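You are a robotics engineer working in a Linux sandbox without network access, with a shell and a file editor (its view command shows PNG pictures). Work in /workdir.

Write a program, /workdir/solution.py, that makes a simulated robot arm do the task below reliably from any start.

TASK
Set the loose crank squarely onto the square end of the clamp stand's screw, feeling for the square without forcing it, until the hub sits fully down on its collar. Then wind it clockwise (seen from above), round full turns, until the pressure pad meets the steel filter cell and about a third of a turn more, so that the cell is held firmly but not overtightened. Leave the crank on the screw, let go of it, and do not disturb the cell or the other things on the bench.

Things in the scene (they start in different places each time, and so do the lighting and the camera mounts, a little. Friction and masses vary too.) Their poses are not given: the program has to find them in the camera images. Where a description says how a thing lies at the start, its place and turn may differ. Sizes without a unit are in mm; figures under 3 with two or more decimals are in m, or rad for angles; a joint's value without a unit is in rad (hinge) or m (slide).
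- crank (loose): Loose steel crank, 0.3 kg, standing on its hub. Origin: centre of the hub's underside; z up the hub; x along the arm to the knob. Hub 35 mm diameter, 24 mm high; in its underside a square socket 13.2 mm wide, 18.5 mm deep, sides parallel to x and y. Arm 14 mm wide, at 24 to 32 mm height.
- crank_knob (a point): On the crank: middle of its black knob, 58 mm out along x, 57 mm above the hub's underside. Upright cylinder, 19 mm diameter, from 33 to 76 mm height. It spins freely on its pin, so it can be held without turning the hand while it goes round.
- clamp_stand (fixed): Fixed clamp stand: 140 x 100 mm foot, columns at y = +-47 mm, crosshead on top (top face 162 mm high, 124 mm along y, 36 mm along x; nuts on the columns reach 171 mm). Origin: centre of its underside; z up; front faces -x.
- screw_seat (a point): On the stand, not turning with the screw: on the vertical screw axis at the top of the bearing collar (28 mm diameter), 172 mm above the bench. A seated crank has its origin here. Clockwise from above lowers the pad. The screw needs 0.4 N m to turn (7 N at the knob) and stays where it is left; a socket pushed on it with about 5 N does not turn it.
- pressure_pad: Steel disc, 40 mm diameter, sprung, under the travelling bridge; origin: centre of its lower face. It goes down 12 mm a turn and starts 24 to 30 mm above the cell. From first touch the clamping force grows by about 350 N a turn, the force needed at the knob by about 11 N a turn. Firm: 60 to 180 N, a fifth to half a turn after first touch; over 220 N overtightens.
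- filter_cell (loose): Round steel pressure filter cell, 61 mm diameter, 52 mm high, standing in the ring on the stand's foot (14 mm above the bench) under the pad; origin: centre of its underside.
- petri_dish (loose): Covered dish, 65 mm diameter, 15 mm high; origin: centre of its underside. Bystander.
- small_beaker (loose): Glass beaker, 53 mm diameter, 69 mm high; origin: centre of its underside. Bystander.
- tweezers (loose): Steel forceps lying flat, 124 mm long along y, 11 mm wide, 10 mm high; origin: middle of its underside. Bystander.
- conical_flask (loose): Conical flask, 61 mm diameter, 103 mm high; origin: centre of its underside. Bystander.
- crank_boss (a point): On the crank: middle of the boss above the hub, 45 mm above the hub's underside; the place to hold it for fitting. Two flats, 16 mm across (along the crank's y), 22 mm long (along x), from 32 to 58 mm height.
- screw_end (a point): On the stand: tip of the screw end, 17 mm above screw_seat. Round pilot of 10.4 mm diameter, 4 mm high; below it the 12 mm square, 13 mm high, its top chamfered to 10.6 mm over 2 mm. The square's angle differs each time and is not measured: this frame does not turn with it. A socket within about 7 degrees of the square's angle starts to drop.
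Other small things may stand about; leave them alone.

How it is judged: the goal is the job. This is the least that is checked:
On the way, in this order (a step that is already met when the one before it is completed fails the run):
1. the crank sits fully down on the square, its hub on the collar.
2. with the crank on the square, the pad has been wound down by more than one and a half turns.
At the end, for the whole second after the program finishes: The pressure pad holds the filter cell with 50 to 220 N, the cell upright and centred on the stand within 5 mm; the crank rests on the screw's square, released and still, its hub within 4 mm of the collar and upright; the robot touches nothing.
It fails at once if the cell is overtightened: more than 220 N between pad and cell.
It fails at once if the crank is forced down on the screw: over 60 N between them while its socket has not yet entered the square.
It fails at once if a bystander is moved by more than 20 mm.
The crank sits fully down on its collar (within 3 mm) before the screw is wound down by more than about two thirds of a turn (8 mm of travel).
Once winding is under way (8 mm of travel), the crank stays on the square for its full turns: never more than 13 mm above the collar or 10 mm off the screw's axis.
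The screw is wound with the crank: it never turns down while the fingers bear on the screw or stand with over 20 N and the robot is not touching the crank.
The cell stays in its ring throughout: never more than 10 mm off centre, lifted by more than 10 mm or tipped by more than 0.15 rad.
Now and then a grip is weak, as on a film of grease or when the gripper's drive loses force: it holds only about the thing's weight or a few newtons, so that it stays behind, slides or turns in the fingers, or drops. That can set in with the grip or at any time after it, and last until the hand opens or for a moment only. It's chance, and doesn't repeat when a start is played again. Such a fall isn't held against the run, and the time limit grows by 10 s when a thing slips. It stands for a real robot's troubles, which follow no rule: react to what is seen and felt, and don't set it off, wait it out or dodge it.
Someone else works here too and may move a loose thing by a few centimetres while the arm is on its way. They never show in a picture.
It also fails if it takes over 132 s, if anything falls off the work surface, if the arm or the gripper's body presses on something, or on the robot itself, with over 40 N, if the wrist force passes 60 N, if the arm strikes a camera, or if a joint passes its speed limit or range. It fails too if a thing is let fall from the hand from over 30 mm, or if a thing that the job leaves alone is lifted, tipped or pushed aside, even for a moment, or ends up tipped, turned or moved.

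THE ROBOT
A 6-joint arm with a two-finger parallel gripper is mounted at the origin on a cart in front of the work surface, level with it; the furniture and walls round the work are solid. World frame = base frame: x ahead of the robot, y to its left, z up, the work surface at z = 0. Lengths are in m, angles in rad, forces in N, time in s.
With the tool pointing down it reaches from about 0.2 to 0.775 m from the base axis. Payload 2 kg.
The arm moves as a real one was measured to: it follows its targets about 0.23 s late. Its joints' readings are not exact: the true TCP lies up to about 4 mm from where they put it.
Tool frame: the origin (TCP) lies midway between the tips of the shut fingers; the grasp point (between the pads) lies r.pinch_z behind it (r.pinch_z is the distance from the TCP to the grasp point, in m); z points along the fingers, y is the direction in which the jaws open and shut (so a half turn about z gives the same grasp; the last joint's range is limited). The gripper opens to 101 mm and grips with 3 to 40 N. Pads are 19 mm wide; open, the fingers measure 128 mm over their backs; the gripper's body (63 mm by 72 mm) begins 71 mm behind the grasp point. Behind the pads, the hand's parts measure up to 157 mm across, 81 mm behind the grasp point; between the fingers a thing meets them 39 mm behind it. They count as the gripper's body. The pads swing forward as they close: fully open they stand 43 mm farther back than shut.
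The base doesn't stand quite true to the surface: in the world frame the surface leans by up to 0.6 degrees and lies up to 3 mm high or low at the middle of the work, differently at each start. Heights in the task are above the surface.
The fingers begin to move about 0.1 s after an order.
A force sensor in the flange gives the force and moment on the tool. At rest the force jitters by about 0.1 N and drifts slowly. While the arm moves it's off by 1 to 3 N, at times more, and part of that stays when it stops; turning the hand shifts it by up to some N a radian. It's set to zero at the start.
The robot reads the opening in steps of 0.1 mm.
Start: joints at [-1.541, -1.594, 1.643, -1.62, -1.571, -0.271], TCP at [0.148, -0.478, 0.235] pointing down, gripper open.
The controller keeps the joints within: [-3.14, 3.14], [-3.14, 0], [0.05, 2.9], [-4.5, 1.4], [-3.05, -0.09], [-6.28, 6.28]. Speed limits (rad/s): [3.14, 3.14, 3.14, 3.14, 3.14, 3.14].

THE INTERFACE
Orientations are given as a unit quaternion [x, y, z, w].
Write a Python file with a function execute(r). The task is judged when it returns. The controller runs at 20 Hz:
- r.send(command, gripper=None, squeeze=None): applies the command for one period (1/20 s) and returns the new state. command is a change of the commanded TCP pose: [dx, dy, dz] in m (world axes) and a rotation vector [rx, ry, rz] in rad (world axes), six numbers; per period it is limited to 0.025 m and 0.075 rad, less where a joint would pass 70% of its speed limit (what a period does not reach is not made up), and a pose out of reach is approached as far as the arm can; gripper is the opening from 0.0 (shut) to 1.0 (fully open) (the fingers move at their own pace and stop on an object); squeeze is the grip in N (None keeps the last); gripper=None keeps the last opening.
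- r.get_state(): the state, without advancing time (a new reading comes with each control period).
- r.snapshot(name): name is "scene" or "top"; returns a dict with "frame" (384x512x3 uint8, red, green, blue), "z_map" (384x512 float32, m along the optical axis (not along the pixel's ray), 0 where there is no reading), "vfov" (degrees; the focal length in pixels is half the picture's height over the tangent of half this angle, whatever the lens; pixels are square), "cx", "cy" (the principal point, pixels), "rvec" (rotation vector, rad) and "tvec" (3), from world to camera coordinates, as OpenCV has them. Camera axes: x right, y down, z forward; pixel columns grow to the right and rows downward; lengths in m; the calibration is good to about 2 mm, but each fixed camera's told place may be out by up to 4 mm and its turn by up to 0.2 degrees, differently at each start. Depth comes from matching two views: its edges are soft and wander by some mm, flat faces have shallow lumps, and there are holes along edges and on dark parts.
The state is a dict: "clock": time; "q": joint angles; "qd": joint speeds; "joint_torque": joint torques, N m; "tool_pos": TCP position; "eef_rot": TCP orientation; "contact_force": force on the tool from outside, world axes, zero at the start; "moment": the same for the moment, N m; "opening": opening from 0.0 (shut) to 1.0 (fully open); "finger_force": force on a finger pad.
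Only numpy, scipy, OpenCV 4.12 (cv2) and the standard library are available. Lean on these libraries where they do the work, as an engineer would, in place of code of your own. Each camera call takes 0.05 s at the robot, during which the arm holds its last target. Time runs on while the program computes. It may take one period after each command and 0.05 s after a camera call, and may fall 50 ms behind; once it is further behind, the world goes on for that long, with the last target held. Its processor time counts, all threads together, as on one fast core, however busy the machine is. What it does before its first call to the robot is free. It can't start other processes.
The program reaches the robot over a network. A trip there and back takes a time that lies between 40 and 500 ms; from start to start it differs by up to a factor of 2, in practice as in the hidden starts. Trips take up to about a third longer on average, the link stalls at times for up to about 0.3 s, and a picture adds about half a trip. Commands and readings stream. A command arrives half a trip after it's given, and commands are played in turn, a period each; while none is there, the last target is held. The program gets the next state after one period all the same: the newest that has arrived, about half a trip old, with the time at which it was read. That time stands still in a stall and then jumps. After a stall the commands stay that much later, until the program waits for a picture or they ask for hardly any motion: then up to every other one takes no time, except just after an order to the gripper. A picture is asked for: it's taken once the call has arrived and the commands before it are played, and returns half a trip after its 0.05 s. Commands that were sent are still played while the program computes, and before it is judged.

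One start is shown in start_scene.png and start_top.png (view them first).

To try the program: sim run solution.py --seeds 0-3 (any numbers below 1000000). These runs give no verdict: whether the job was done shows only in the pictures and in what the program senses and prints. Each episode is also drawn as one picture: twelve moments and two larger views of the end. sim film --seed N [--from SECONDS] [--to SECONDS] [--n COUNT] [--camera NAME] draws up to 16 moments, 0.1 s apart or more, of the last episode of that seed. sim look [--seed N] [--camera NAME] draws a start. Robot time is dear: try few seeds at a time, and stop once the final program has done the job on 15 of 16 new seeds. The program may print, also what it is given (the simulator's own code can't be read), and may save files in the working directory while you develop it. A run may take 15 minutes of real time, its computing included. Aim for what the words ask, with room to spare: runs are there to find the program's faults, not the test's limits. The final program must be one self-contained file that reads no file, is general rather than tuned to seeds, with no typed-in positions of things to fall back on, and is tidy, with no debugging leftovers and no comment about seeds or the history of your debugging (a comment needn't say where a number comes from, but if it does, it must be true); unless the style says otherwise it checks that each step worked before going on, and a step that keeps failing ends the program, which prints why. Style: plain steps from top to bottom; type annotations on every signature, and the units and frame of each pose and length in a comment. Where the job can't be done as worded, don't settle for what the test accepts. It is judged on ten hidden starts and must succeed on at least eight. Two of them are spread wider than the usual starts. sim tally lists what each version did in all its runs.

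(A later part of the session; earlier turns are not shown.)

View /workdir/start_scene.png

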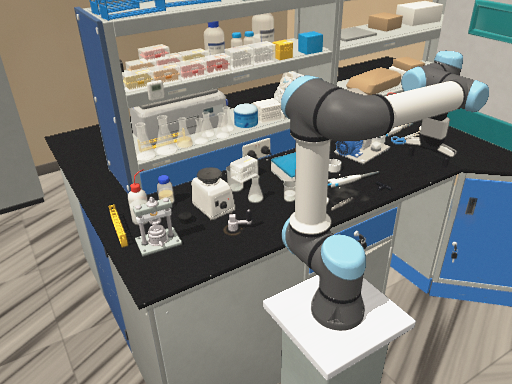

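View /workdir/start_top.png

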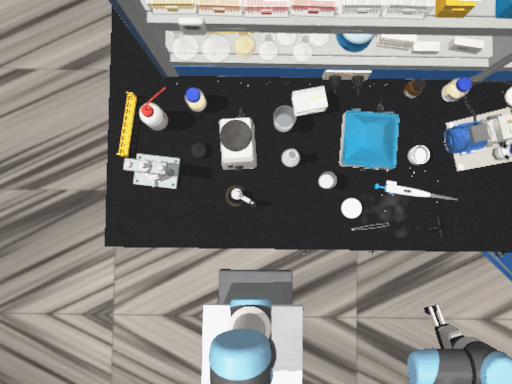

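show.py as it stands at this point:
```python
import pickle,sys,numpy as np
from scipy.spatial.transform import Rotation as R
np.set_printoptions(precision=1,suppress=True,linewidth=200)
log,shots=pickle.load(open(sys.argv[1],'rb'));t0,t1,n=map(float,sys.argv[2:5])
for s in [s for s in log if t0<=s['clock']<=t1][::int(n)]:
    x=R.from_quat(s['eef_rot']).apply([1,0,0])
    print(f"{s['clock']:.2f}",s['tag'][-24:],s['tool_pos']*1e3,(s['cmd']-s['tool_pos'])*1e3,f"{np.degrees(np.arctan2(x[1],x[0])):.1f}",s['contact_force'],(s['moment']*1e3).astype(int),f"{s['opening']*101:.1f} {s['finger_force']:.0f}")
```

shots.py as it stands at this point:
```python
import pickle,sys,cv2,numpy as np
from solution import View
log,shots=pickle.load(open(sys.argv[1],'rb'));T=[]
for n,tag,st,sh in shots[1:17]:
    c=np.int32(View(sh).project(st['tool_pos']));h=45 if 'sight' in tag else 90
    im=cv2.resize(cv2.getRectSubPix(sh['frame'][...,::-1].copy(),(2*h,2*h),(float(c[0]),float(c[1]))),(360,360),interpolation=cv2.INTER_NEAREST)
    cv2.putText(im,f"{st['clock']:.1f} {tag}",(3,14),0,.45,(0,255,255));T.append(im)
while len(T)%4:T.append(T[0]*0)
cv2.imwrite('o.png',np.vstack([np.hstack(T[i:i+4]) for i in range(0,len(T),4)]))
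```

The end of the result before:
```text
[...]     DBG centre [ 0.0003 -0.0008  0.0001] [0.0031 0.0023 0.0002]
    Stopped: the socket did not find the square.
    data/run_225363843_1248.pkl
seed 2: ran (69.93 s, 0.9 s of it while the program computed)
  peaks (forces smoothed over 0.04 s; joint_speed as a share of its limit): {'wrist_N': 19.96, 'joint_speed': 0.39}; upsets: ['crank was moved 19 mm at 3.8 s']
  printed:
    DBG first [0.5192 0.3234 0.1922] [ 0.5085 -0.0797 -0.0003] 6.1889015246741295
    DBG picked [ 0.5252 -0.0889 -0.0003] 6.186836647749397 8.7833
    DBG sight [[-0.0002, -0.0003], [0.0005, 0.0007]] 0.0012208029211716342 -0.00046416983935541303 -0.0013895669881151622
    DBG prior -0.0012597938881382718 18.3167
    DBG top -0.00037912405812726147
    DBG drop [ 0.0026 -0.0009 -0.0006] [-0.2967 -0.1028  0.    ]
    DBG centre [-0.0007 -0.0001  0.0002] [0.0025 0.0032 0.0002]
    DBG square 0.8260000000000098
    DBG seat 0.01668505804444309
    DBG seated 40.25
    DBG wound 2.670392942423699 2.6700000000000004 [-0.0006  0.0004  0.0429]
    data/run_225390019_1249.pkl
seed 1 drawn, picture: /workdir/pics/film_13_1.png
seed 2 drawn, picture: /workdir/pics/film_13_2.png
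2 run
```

```bash
cd /workdir; python3 show.py data/run_225363843_1248.pkl 24 43 6; python3 show.py data/run_225390019_1249.pkl 3.4 4.2 2; python3 show.py data/run_225390019_1249.pkl 30 70 8; python3 shots.py data/run_225363843_1248.pkl; mv o.png o1.png;  python3 shots.py data/run_225390019_1249.pkl; python3 -c "
import cv2,numpy as np;cv2.imwrite('o.png',np.vstack([cv2.imread('o1.png'),cv2.imread('o.png')]))"
```

View /workdir/o.png

View /workdir/pics/film_13_2.png

```text
24.02 find_pilot [533.3 309.1 220.4] [-0.3 -1.8 -0.3] -9.5 [1.4 5.2 3.5] [450  95  59] 14.8 36
24.32 find_pilot [533.2 308.2 220.4] [-0.4 -1.8 -0.3] -9.5 [1.6 4.3 2.8] [405 -72  61] 14.8 36
24.62 find_pilot [533.  307.3 220.3] [-0.3 -1.7 -0.3] -9.5 [1.7 4.8 1.1] [ 347 -100   55] 14.8 36
24.91 lot/lower_until/give_way [532.6 306.2 219.7] [ 0.3  0.3 -0.3] -9.5 [ 1.5  3.6 -3.5] [ 25 -43  67] 14.8 35
25.22 lot/lower_until/give_way [532.7 305.5 219.5] [ 0.2  0.8 -1. ] -9.5 [ 1.7  3.9 -3.4] [  2 -45  70] 14.8 35
25.49 lot/lower_until/give_way [532.7 306.3 218.7] [ 0.2 -0.  -0.9] -9.5 [ 1.5  3.6 -3.7] [ 23 -34  64] 14.8 35
25.82 lot/lower_until/give_way [532.7 306.2 218.1] [ 0.2  0.1 -0.9] -9.5 [ 1.5  3.7 -3.4] [ 22 -35  80] 14.8 35
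26.12 centre_on_pilot [532.7 306.2 217.3] [ 0.9  0.3 -0.4] -9.5 [ 1.7  3.4 -3.5] [ 17 -34  61] 14.8 35
26.42 centre_on_pilot [532.7 306.2 216.7] [0.9 2.1 0.2] -9.5 [ 1.3  3.4 -3.6] [ 30 -30  67] 14.8 35
26.71 centre_on_pilot [533.5 306.7 216.5] [-2.   1.4  0.3] -9.5 [-0.2  0.4 -1.9] [-1022   416    88] 14.8 35
27.02 centre_on_pilot [533.1 307.2 216.5] [-2.5 -0.9  0.3] -9.5 [ 2.2 -3.2 -1.9] [-2426  -260   124] 14.8 35
27.32 centre_on_pilot [531.4 307.  216.6] [ 0.1 -2.5  0.3] -9.5 [ 3.1  0.2 -2.8] [-1136  -519   101] 14.8 35
27.62 centre_on_pilot [531.1 305.8 216.7] [ 2.4 -1.6  0.2] -9.5 [ 4.2  3.6 -3.2] [  61 -945   54] 14.8 35
27.92 centre_on_pilot [531.8 304.4 216.6] [3.1 1.2 0.3] -9.5 [ 1.   3.8 -2.8] [48 28 73] 14.8 35
28.22 centre_on_pilot [533.6 304.5 216.5] [1.  3.1 0.4] -9.5 [ 1.4  4.1 -3.1] [ 9  9 71] 14.8 35
28.52 centre_on_pilot [534.6 305.9 216.5] [-1.8  2.5  0.3] -9.5 [ 0.8  2.7 -1.9] [-70 307  57] 14.8 35
28.81 centre_on_pilot [534.3 306.9 216.5] [-3.3  0.7  0.3] -9.5 [ 2.4 -2.8 -2.1] [-2087  -235   120] 14.8 35
29.12 centre_on_pilot/move [532.5 307.3 216.5] [-1.7 -1.4  0.3] -9.5 [ 2.5 -2.2 -2.4] [-2169  -241   133] 14.8 35
29.42 find_square/lower_until [531.2 306.7 216.6] [ 1.9 -1.3 -0.2] -9.5 [ 4.1  2.5 -3.2] [-456 -931   91] 14.8 35
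29.71 find_square/lower_until [531.6 305.8 216.6] [ 1.5 -0.4 -0.5] -9.5 [ 1.8  3.8 -2.2] [77 28 71] 14.8 35
30.02 find_square/lower_until [532.9 305.5 216.1] [ 0.3 -0.  -0.5] -9.5 [ 1.4  3.5 -1.9] [ 17 -22  58] 14.8 36
30.32 find_square/lower_until [533.  305.4 215.9] [ 0.1  0.  -0.5] -9.5 [ 0.9  3.6 -0.4] [  6 106  52] 14.8 36
30.62 find_square/give_way [533.1 305.4 215.6] [-0.  -0.3 -0.2] -9.5 [0.9 3.5 1.4] [ -6 225  64] 14.8 36
30.92 find_square/give_way [533.1 305.3 215.6] [-0.1 -0.4 -0.2] -10.6 [1.7 2.8 0.9] [-101  138   76] 14.8 36
31.22 find_square/give_way [533.1 305.1 215.6] [-0.2 -0.3 -0.2] -14.0 [0.9 2.8 3. ] [-273  149   87] 14.8 36
31.52 find_square/give_way [533.2 304.9 215.8] [-0.3 -0.4 -0.3] -17.8 [1.8 2.7 4. ] [-274  -31   67] 14.8 36
31.82 find_square/give_way [533.2 304.6 215.9] [-0.3 -0.4 -0.3] -21.5 [1.2 2.1 5.6] [-296  -66   66] 14.8 36
32.11 find_square/give_way [533.2 304.4 216. ] [-0.2 -0.4 -0.3] -25.2 [1.6 1.9 4.5] [-247  -40   72] 14.8 36
32.42 find_square/give_way [533.2 304.2 216.1] [-0.3 -0.3 -0.2] -29.1 [1.3 2.3 4.3] [-261    4   68] 14.8 36
32.71 find_square/give_way [533.1 303.9 216.2] [-0.3 -0.3 -0.2] -32.7 [0.8 0.9 4.2] [-406   62   59] 14.8 36
33.02 find_square/give_way [533.  303.6 216.2] [-0.3 -0.3 -0.2] -36.6 [0.3 0.3 4.3] [-623  192   59] 14.8 36
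33.31 find_square/give_way [532.9 303.3 216.2] [-0.3 -0.3 -0.2] -40.3 [ 0.9 -1.1  4. ] [-797  310   65] 14.8 36
33.62 find_square/give_way [532.8 303.  216.2] [-0.3 -0.3 -0.2] -44.2 [ 0.1 -0.8  3.7] [-902  428   59] 14.8 36
33.92 find_square/give_way [532.6 302.7 216.2] [-0.4 -0.3 -0.2] -48.1 [-0.7 -1.1  3.6] [-945  519   58] 14.8 36
34.22 find_square/give_way [532.4 302.3 216.2] [-0.4 -0.3 -0.2] -51.7 [-0.9 -1.8  3.2] [-944  578   74] 14.8 36
34.52 find_square/give_way [532.2 302.  216.2] [-0.4 -0.3 -0.2] -55.5 [-0.2 -1.5  3.9] [-916  647   54] 14.8 36
34.82 find_square/give_way [531.9 301.7 216.2] [-0.4 -0.2 -0.2] -59.3 [-0.9 -1.9  3.3] [-894  689   57] 14.8 36
35.12 find_square/give_way [531.6 301.5 216.1] [-0.4 -0.2 -0.2] -63.1 [-1.1 -2.2  3.8] [-860  736   41] 14.8 36
35.42 find_square/give_way [531.3 301.2 216.1] [-0.4 -0.2 -0.2] -67.0 [-0.9 -1.3  3.7] [-811  778   52] 14.8 36
35.72 find_square/give_way [531.  301.  216.1] [-0.5 -0.2 -0.2] -70.7 [-1.8 -1.9  3.8] [-827  775   49] 14.8 36
36.01 find_square/give_way [530.7 300.7 216. ] [-0.5 -0.1 -0.2] -74.3 [-2.8 -2.1  2.9] [-814  835   23] 14.8 36
36.32 find_square/give_way [530.4 300.5 216. ] [-0.5 -0.1 -0.2] -78.2 [-2.3 -2.2  2.9] [-758  933   45] 14.8 36
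36.62 find_square/give_way [529.7 300.5 215.4] [-0.  -0.1 -0.2] -82.0 [-3.6 -1.  -1.9] [-322 1124   30] 14.8 35
36.92 find_square/give_way [529.3 300.3 215.3] [ 0.  -0.  -0.2] -85.5 [-4.7 -1.5 -1.3] [-294 1354   34] 14.8 36
37.22 find_square/give_way [529.  300.4 214.8] [-0.2 -0.1 -0.2] -86.7 [-4.2 -0.9 -1.2] [-114 1443   34] 14.8 36
37.52 find_square/give_way [528.7 300.3 214.6] [-0.4 -0.  -0.2] -87.9 [-3.8 -0.7 -0.4] [-129 1328   35] 14.8 36
37.82 find_square/give_way [528.3 300.3 214.4] [-0.4 -0.  -0.2] -90.8 [-4.6 -0.4 -0.6] [ -32 1171   12] 14.8 36
38.10 find_square/give_way [527.9 300.4 214.4] [-0.3  0.  -0.2] -94.2 [-5.2 -0.4  2.6] [   8 1518   44] 14.8 36
38.42 find_square/give_way [527.4 300.5 214.3] [-0.3 -0.  -0.2] -97.7 [-5.9 -0.1  4.4] [  54 1827   41] 14.8 36
38.71 find_square/give_way [526.9 300.6 214.3] [-0.5  0.  -0.2] -101.3 [-7.2 -0.7  5.7] [ -64 2136   49] 14.8 36
39.02 find_square/give_way [526.6 300.6 214.5] [-0.7  0.  -0.3] -105.2 [-7.  -0.8  7.2] [-227 1835  101] 14.8 37
39.32 find_square/give_way [526.1 300.7 214.6] [-0.7  0.  -0.3] -108.9 [-6.  -0.7  6.8] [-143 1423   91] 14.8 37
39.62 find_square/give_way [525.7 300.8 214.8] [-0.6  0.1 -0.3] -112.7 [-4.3 -1.3  7. ] [ -50 1111   72] 14.8 37
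39.85 find_square/give_way [525.4 300.9 214.9] [-0.6  0.1 -0.2] -115.7 [-5.4 -0.6  6.8] [  14 1013   56] 14.8 37
40.22 find_square/give_way [525.6 301.  215.5] [-1.   0.2 -0.4] -120.0 [-1.4 -0.2 10.2] [ -45 -338  -16] 14.8 37
40.51 find_square/give_way [525.4 301.1 215.8] [-0.6  0.2 -0.2] -123.1 [-1.8 -0.9 10. ] [-157 -195   -7] 14.8 37
40.82 find_square/give_way [525.1 301.3 215.9] [-0.2  0.2 -0.3] -127.0 [-2.5 -0.7  7.4] [-76   9  -8] 14.8 37
3.42 ck_crank/stand_back/move [402.2 -85.5 201.9] [ 13.9  23.2 -78.8] -9.0 [-0.7  1.1  0.4] [144 143  11] 50.0 0
3.52 ck_crank/stand_back/move [408.7 -74.7 201. ] [  7.4  12.4 -91. ] -7.2 [0.6 1.7 0.6] [156 147   8] 50.0 0
3.61 _crank/stand_back/settle [412.2 -69.  200.2] [  3.9   6.7 -90.2] -6.3 [-0.4  1.   1.1] [120 154  13] 50.0 0
3.72 _crank/stand_back/settle [414.9 -65.3 193. ] [  1.2   3.  -83. ] -5.7 [-0.4  0.4  2.4] [110 164   3] 50.0 0
3.83 _crank/stand_back/settle [416.4 -64.  172.6] [ -0.4   1.7 -62.6] -5.5 [-0.2  1.7  1.8] [ 65 174  -6] 50.0 0
3.90 _crank/stand_back/settle [417.  -63.5 153.8] [ -0.9   1.2 -43.8] -5.4 [-0.6  2.1  1. ] [ 70 184  -9] 50.0 0
4.03 _crank/stand_back/settle [416.6 -62.9 128.4] [ -0.6   0.6 -18.4] -5.3 [ 0.7  0.9 -1.6] [ 75 211 -10] 50.0 0
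4.12 _crank/stand_back/settle [416.3 -62.6 118.2] [-0.3  0.3 -8.2] -5.3 [-1.   0.8  0.1] [ 71 210   3] 50.0 0
4.20 _crank/stand_back/settle [416.2 -62.4 114.4] [-0.1  0.1 -4.4] -5.3 [-0.7  1.4  0.4] [ 66 204  -8] 50.0 0
30.01 find_square/lower_until [518.3 321.5 220.8] [ 0.4 -0.  -0.6] -111.3 [-1.3 -0.7  0.3] [ 19 156  13] 14.8 36
30.41 find_square/give_way [518.8 321.5 220.5] [-0.2  0.  -0.3] -111.3 [-1.8 -0.8  3.7] [-30 330  25] 14.8 36
30.79 find_square/give_way [518.8 321.5 220.5] [-0.2  0.  -0.4] -113.4 [-1.  -0.9  2.9] [-90 107  11] 14.8 36
31.20 find_square/give_way [518.7 321.5 220.5] [-0.1  0.  -0.4] -118.4 [-0.5 -1.5  3.1] [-123   50   21] 14.8 36
31.61 find_square/give_way [518.7 321.6 220.5] [-0.1  0.  -0.3] -123.5 [-1.1 -1.4  2.9] [-125   62   19] 14.8 36
31.99 find_square/give_way [518.7 321.6 220.5] [-0.1  0.  -0.3] -128.3 [-1.  -1.2  2.7] [-134   36   16] 14.8 36
32.41 find_square/give_way [518.7 321.6 220.5] [-0.1  0.1 -0.3] -133.5 [-1.5 -1.5  3.2] [-138   47   23] 14.8 36
32.81 find_square/give_way [518.7 321.6 220.4] [-0.1  0.1 -0.3] -138.6 [-1.1 -1.1  2.4] [-140   61   22] 14.8 36
33.21 find_square/give_way [518.7 321.7 220.3] [-0.1  0.1 -0.3] -143.5 [-1.  -1.5  1.5] [-123   38   31] 14.8 36
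33.60 find_square/give_way [518.4 321.8 219.8] [ 0.2 -0.  -0.3] -148.4 [-2.4 -0.  -1.5] [171 304  26] 14.8 35
34.01 find_square/give_way [518.4 321.8 219.5] [ 0.   0.1 -0.3] -153.3 [-1.7 -0.5 -2.2] [114  87  24] 14.8 35
34.41 find_square/give_way [518.4 321.8 219.2] [ 0.1  0.1 -0.3] -154.8 [-1.9 -0.2 -2.2] [97 91 25] 14.8 35
34.79 find_square/give_way [518.4 321.8 218.8] [ 0.1  0.1 -0.3] -155.4 [-1.9 -1.2 -1.1] [-37 128  33] 14.8 35
35.21 find_square/give_way [518.2 321.9 218.5] [ 0.1  0.  -0.3] -156.0 [-2.2 -0.3 -2.6] [132 190  44] 14.8 35
35.60 find_square/give_way [518.2 321.9 218.1] [ 0.1  0.1 -0.3] -156.7 [-2.2 -0.8 -2.2] [147 242  24] 14.8 35
36.00 find_square/give_way [518.1 322.  217.8] [ 0.1  0.1 -0.3] -157.4 [-1.8 -0.3 -2.1] [119 265  40] 14.8 35
36.40 are/lower_until/give_way [518.  322.  217.4] [ 0.1  0.  -1.9] -158.1 [-2.7 -0.3 -2.5] [125 278  40] 14.8 35
36.81 are/lower_until/give_way [517.9 322.1 216.3] [ 0.1  0.  -1.5] -158.6 [-2.3 -0.1 -1.9] [134 285  44] 14.8 35
37.21 are/lower_until/give_way [517.9 322.1 215. ] [ 0.1  0.  -1.7] -158.6 [-2.2 -0.5 -2.4] [ 96 189  38] 14.8 35
37.60 are/lower_until/give_way [517.8 322.1 213.5] [ 0.1  0.  -1.7] -158.6 [-1.5 -0.5 -2.1] [ 94 106  30] 14.8 35
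38.00 are/lower_until/give_way [517.8 322.1 212.3] [ 0.1  0.  -1.7] -158.6 [-1.9 -0.5 -1.7] [69 50 26] 14.8 35
38.41 are/lower_until/give_way [517.7 322.2 210.9] [ 0.1  0.  -1.7] -158.6 [-2.  -0.8 -2.2] [57 34 38] 14.8 35
38.81 are/lower_until/give_way [517.7 322.2 209.5] [ 0.1  0.  -1.7] -158.6 [-1.3 -0.2 -2.4] [51  5 27] 14.8 35
39.21 are/lower_until/give_way [517.7 322.2 208.2] [ 0.1  0.  -1.7] -158.6 [-1.9 -0.4 -2.1] [47  1 33] 14.8 35
39.61 are/lower_until/give_way [517.9 322.3 207.9] [-0.2 -0.1 -1.9] -158.6 [-5.5 -2.1 11. ] [-437 1294   49] 14.8 37
40.00 find_square/give_way [518.  322.3 207.7] [-0.6 -0.3 -0. ] -158.6 [-7.9 -3.3 18.6] [-797 2084   54] 14.8 38
40.38 release [517.7 322.2 208. ] [-0.5 -0.2 -0.2] -158.6 [-1.9 -0.7  3.9] [19 83 38] 14.8 36
40.81 release [517.2 322.  207.8] [-0. -0.  0.] -158.6 [-1.7 -0.7  0. ] [-8 -1 31] 24.0 0
41.18 wind/move [517.2 322.  207.8] [-13.   -5.1   2.5] -158.6 [-1.7 -0.6 -0.1] [-5 -8 41] 50.0 0
41.59 wind/move [514.6 321.  208.1] [-47.3 -18.5   9.2] -158.7 [-0.8 -0.8 -0.4] [ 18 -60  20] 50.0 0
42.01 wind/tare/settle [482.4 308.4 214.6] [-17.3  -6.8   3.1] -158.6 [-1.8 -0.6  0.6] [-14  19  31] 50.0 0
42.41 wind/tare/settle [466.  302.  217.6] [-0.9 -0.4  0.1] -158.6 [-1.1 -1.   0.4] [ 3 12 22] 50.0 0
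42.80 wind/tare [465.1 301.6 217.7] [-0. -0.  0.] -158.6 [-1.1 -0.3  0.3] [ 1  1 17] 50.0 0
43.20 wind/grip [465.1 301.6 217.7] [ 0. -0.  0.] -158.6 [-1.2 -0.7  0.2] [ 0 -4  5] 50.0 0
43.60 wind/grip [465.1 301.6 217.7] [0. 0. 0.] -158.7 [-1.  -0.7  0.2] [-3 -2 24] 22.6 0
44.01 wind [465.2 301.6 217.8] [-0.3  0.6 -0.1] -158.6 [-1.3 -0.8  1.3] [ -3 -19  10] 17.6 35
44.41 wind [465.1 301.7 217.8] [-3.2 11.4 -0. ] -158.6 [-1.5 -0.9  1.6] [-48 -18  19] 17.6 35
44.81 wind [463.3 307.2 217.9] [-1.5 24.4  0. ] -158.7 [-3.5 -4.4  3.2] [-1252   498    19] 17.6 35
45.21 wind [461.2 322.2 218.1] [ 6.1 26.9  0.1] -158.7 [-8.2 -8.7  6.3] [-2617  1751    40] 17.6 35
45.60 wind [463.7 340.1 218.2] [14.3 24.   0.2] -158.7 [-9.5 -7.   5.1] [-1967  2357    36] 17.6 35
46.01 wind [471.9 356.9 218.3] [20.9 17.9  0.3] -158.6 [-9.2 -5.   3.7] [-1365  2473    52] 17.6 35
46.40 wind [484.5 369.8 218.4] [26.  10.6  0.3] -158.6 [-10.4  -2.7   2.9] [-737 2612   40] 17.6 35
46.81 wind [501.1 378.3 218.5] [27.8  1.7  0.3] -158.6 [-10.2  -1.4   1.5] [ -73 2621   39] 17.6 35
47.20 wind [518.8 381.1 218.6] [27.5 -7.2  0.3] -158.6 [-9.4  1.9  0.2] [ 789 2535   43] 17.6 35
47.60 wind [536.8 378.2 218.6] [ 24.  -15.5   0.2] -158.6 [-8.6  3.8  0.2] [1640 2151   34] 17.6 35
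48.00 wind [553.1 369.6 218.6] [ 18.  -22.2   0. ] -158.6 [-6.1  5.5 -1.1] [2313 1498   28] 17.6 35
48.39 wind [565.7 356.7 218.7] [ 10.4 -27.   -0.2] -158.6 [-3.2  7.5 -0.4] [2730  628   24] 17.6 35
48.80 wind [574.  339.7 218.7] [  1.3 -28.4  -0.4] -158.6 [-0.1  7.5 -0.9] [2816 -337   19] 17.6 35
49.20 wind [576.4 321.4 218.6] [ -7.6 -27.3  -0.6] -158.6 [1.5 7.2 0.2] [ 2547 -1164    28] 17.6 35
49.59 wind [573.1 303.6 218.6] [-16.  -23.7  -0.7] -158.6 [4.9 5.8 0.3] [ 2044 -1895     7] 17.6 35
49.99 wind [564.2 287.3 218.4] [-22.7 -17.3  -0.7] -158.6 [6.  3.2 0.6] [ 1308 -2491     5] 17.6 35
50.41 wind [550.1 274.3 218.3] [-26.4  -8.8  -0.7] -158.7 [6.3 0.5 0.1] [  359 -2808    -2] 17.6 35
50.77 wind [534.8 267.3 218.1] [-29.4  -0.4  -0.7] -158.7 [ 6.6 -1.3  0.2] [ -506 -2801   -13] 17.6 35
51.20 wind [515.4 265.1 217.9] [-27.    8.7  -0.6] -158.7 [ 5.4 -4.5 -0.1] [-1348 -2497    -9] 17.6 35
51.59 wind [497.9 269.  217.9] [-23.4  16.9  -0.4] -158.7 [ 3.9 -6.6  2.5] [-2177 -1914    -5] 17.6 35
52.01 wind [481.5 278.9 217.8] [-16.5  22.8  -0.3] -158.7 [ 1.6 -8.6  4.4] [-2858  -997    12] 17.6 36
52.40 wind [469.8 292.6 217.9] [-8.8 27.  -0.2] -158.7 [-2.8 -9.7  5.4] [-3117    64     8] 17.6 36
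52.80 wind [462.7 309.7 218. ] [ 0.1 28.2 -0.1] -158.7 [-5.9 -9.6  7. ] [-2934  1025    25] 17.6 36
53.21 wind [461.4 328.6 218.1] [ 8.9 26.1  0. ] -158.7 [-7.8 -7.2  7.1] [-2441  1818    24] 17.6 36
53.61 wind [466.  346.4 218.2] [16.8 21.8  0.1] -158.7 [-9.5 -5.   4.8] [-1845  2216    23] 17.6 36
53.98 wind [474.9 360.7 218.4] [23.9 16.5  0.2] -158.6 [-9.9 -4.6  5. ] [-1204  2532    37] 17.6 36
54.40 wind [489.8 373.2 218.5] [27.1  7.4  0.2] -158.6 [-9.6 -2.2  3.6] [-320 2769   33] 17.6 35
54.81 wind [507.2 379.8 218.6] [27.9 -1.7  0.1] -158.6 [-10.    1.5   1.9] [ 573 2720   39] 17.6 35
55.21 wind [525.6 380.6 218.7] [ 26.1 -10.4   0.1] -158.6 [-9.2  3.5  1.3] [1577 2399   34] 17.6 35
55.61 wind [543.2 375.4 218.7] [ 21.7 -18.1  -0. ] -158.6 [-6.5  6.1 -0.1] [2365 1755   37] 17.6 35
56.01 wind [558.4 365.  218.8] [ 15.  -23.9  -0.2] -158.6 [-5.2  7.1  0.3] [2800  933   25] 17.6 35
56.41 wind [569.5 350.2 218.8] [  6.8 -27.3  -0.4] -158.6 [-1.9  7.9  0.2] [2973  -21   31] 17.6 35
56.80 wind [575.4 333.1 218.8] [ -2.  -28.3  -0.6] -158.6 [1.1 6.9 0.5] [2809 -896   17] 17.6 35
57.21 wind [575.6 314.1 218.7] [-10.7 -25.7  -0.7] -158.6 [ 3.2  6.4 -0.6] [ 2352 -1651    15] 17.6 35
57.60 wind [570.2 296.9 218.5] [-18.5 -21.2  -0.7] -158.6 [5.3 4.8 0.1] [ 1731 -2267    -6] 17.6 35
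58.01 wind [559.1 281.6 218.4] [-24.  -14.   -0.7] -158.7 [ 5.2  1.8 -0.3] [  904 -2688     4] 17.6 35
58.40 wind [544.5 271.1 218.2] [-27.6  -5.8  -0.7] -158.7 [6.7 0.1 0.4] [   53 -2825   -15] 17.6 35
58.81 wind [526.6 265.6 218. ] [-27.7   3.1  -0.6] -158.7 [ 5.2 -2.   0.8] [ -705 -2679   -13] 17.6 35
59.20 wind [508.6 265.9 217.9] [-25.9  11.8  -0.5] -158.7 [ 4.8 -4.5  0.7] [-1503 -2338    -4] 17.6 35
59.61 wind [491.  272.2 217.8] [-20.7  19.1  -0.4] -158.7 [ 3.5 -7.5  2.7] [-2285 -1687     0] 17.6 36
60.00 wind [476.8 283.3 217.8] [-14.   24.8  -0.3] -158.7 [ 0.9 -8.3  4.1] [-2814  -809    10] 17.6 36
60.38 wind [466.9 297.9 217.9] [-5.9 28.5 -0.1] -158.7 [-2.5 -9.4  5.9] [-2994   210    12] 17.6 36
60.81 wind [461.5 316.8 218. ] [ 3.4 27.5 -0. ] -158.7 [-5.  -9.5  6.9] [-2759  1203    25] 17.6 36
61.20 wind [462.3 334.9 218.1] [12.  25.2  0.1] -158.7 [-7.7 -7.5  6.7] [-2265  1895    31] 17.6 36
61.59 wind [468.6 351.8 218.3] [19.6 20.3  0.2] -158.6 [-8.7 -5.7  5.2] [-1660  2274    37] 17.6 36
62.01 wind [480.6 366.6 218.4] [24.6 12.5  0.2] -158.6 [-9.5 -3.4  3.2] [-887 2623   46] 17.6 36
62.40 wind [495.8 376.2 218.5] [27.8  4.2  0.2] -158.6 [-9.7 -0.7  2.5] [ -26 2768   35] 17.6 36
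62.81 wind [513.9 380.8 218.6] [27.5 -4.9  0.1] -158.6 [-9.   2.2  1.7] [ 898 2627   46] 17.6 36
63.21 wind [532.2 379.4 218.7] [ 24.8 -13.4   0.1] -158.6 [-8.3  4.1  1. ] [1853 2212   33] 17.6 36
63.60 wind [548.8 372.4 218.7] [ 19.8 -20.7  -0.1] -158.6 [-5.   6.7  0.1] [2535 1498   24] 17.6 36
63.98 wind [562.1 361.  218.8] [ 13.  -26.4  -0.3] -158.6 [-4.2  8.9  0.6] [3066  845   19] 17.6 36
64.40 wind [572.1 344.7 218.8] [  3.8 -28.5  -0.5] -158.6 [-1.3  9.5  1.1] [3502 -107   14] 17.6 36
64.80 wind [576.1 326.7 218.8] [ -5.2 -28.2  -0.7] -158.6 [ 1.9 10.2  1.5] [ 3533 -1055    18] 17.6 36
65.20 wind [574.4 308.4 218.8] [-11.1 -22.1  -0.8] -158.6 [3.5 9.4 0.1] [ 3335 -2125    -7] 17.6 36
65.61 wind/wait [567.2 291.8 218.7] [-4.  -5.6 -0.7] -158.6 [7.1 7.5 0.2] [ 2837 -3060     1] 17.6 35
66.01 wind/release [564.4 287.4 218.7] [-1.2 -1.2 -0.7] -158.6 [7.6 7.7 0.3] [ 2795 -3141     0] 17.6 35
66.40 wind/release [564.2 287.2 218.6] [-1.  -1.  -0.7] -158.6 [7.5 7.7 0.3] [ 2803 -3146    -1] 17.6 35
66.81 wind/move [563.2 286.2 218. ] [0.  0.  8.7] -158.7 [-1.4 -0.4 -0.3] [  0 -10  20] 50.0 0
67.21 wind/move [563.1 286.2 218.9] [ 0.1  0.  70.3] -158.6 [-1.6  0.2 -0.6] [ -9 -16  18] 50.0 0
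67.61 wind/settle [563.6 286.3 261.1] [-0.4 -0.1 36.8] -158.6 [-1.9 -0.6  0. ] [ -8 -21  33] 50.0 0
68.01 wind/settle [563.3 286.2 295.7] [-0.1 -0.   2.2] -158.6 [-1.5 -0.7 -0.2] [-10 -10  13] 50.0 0
```

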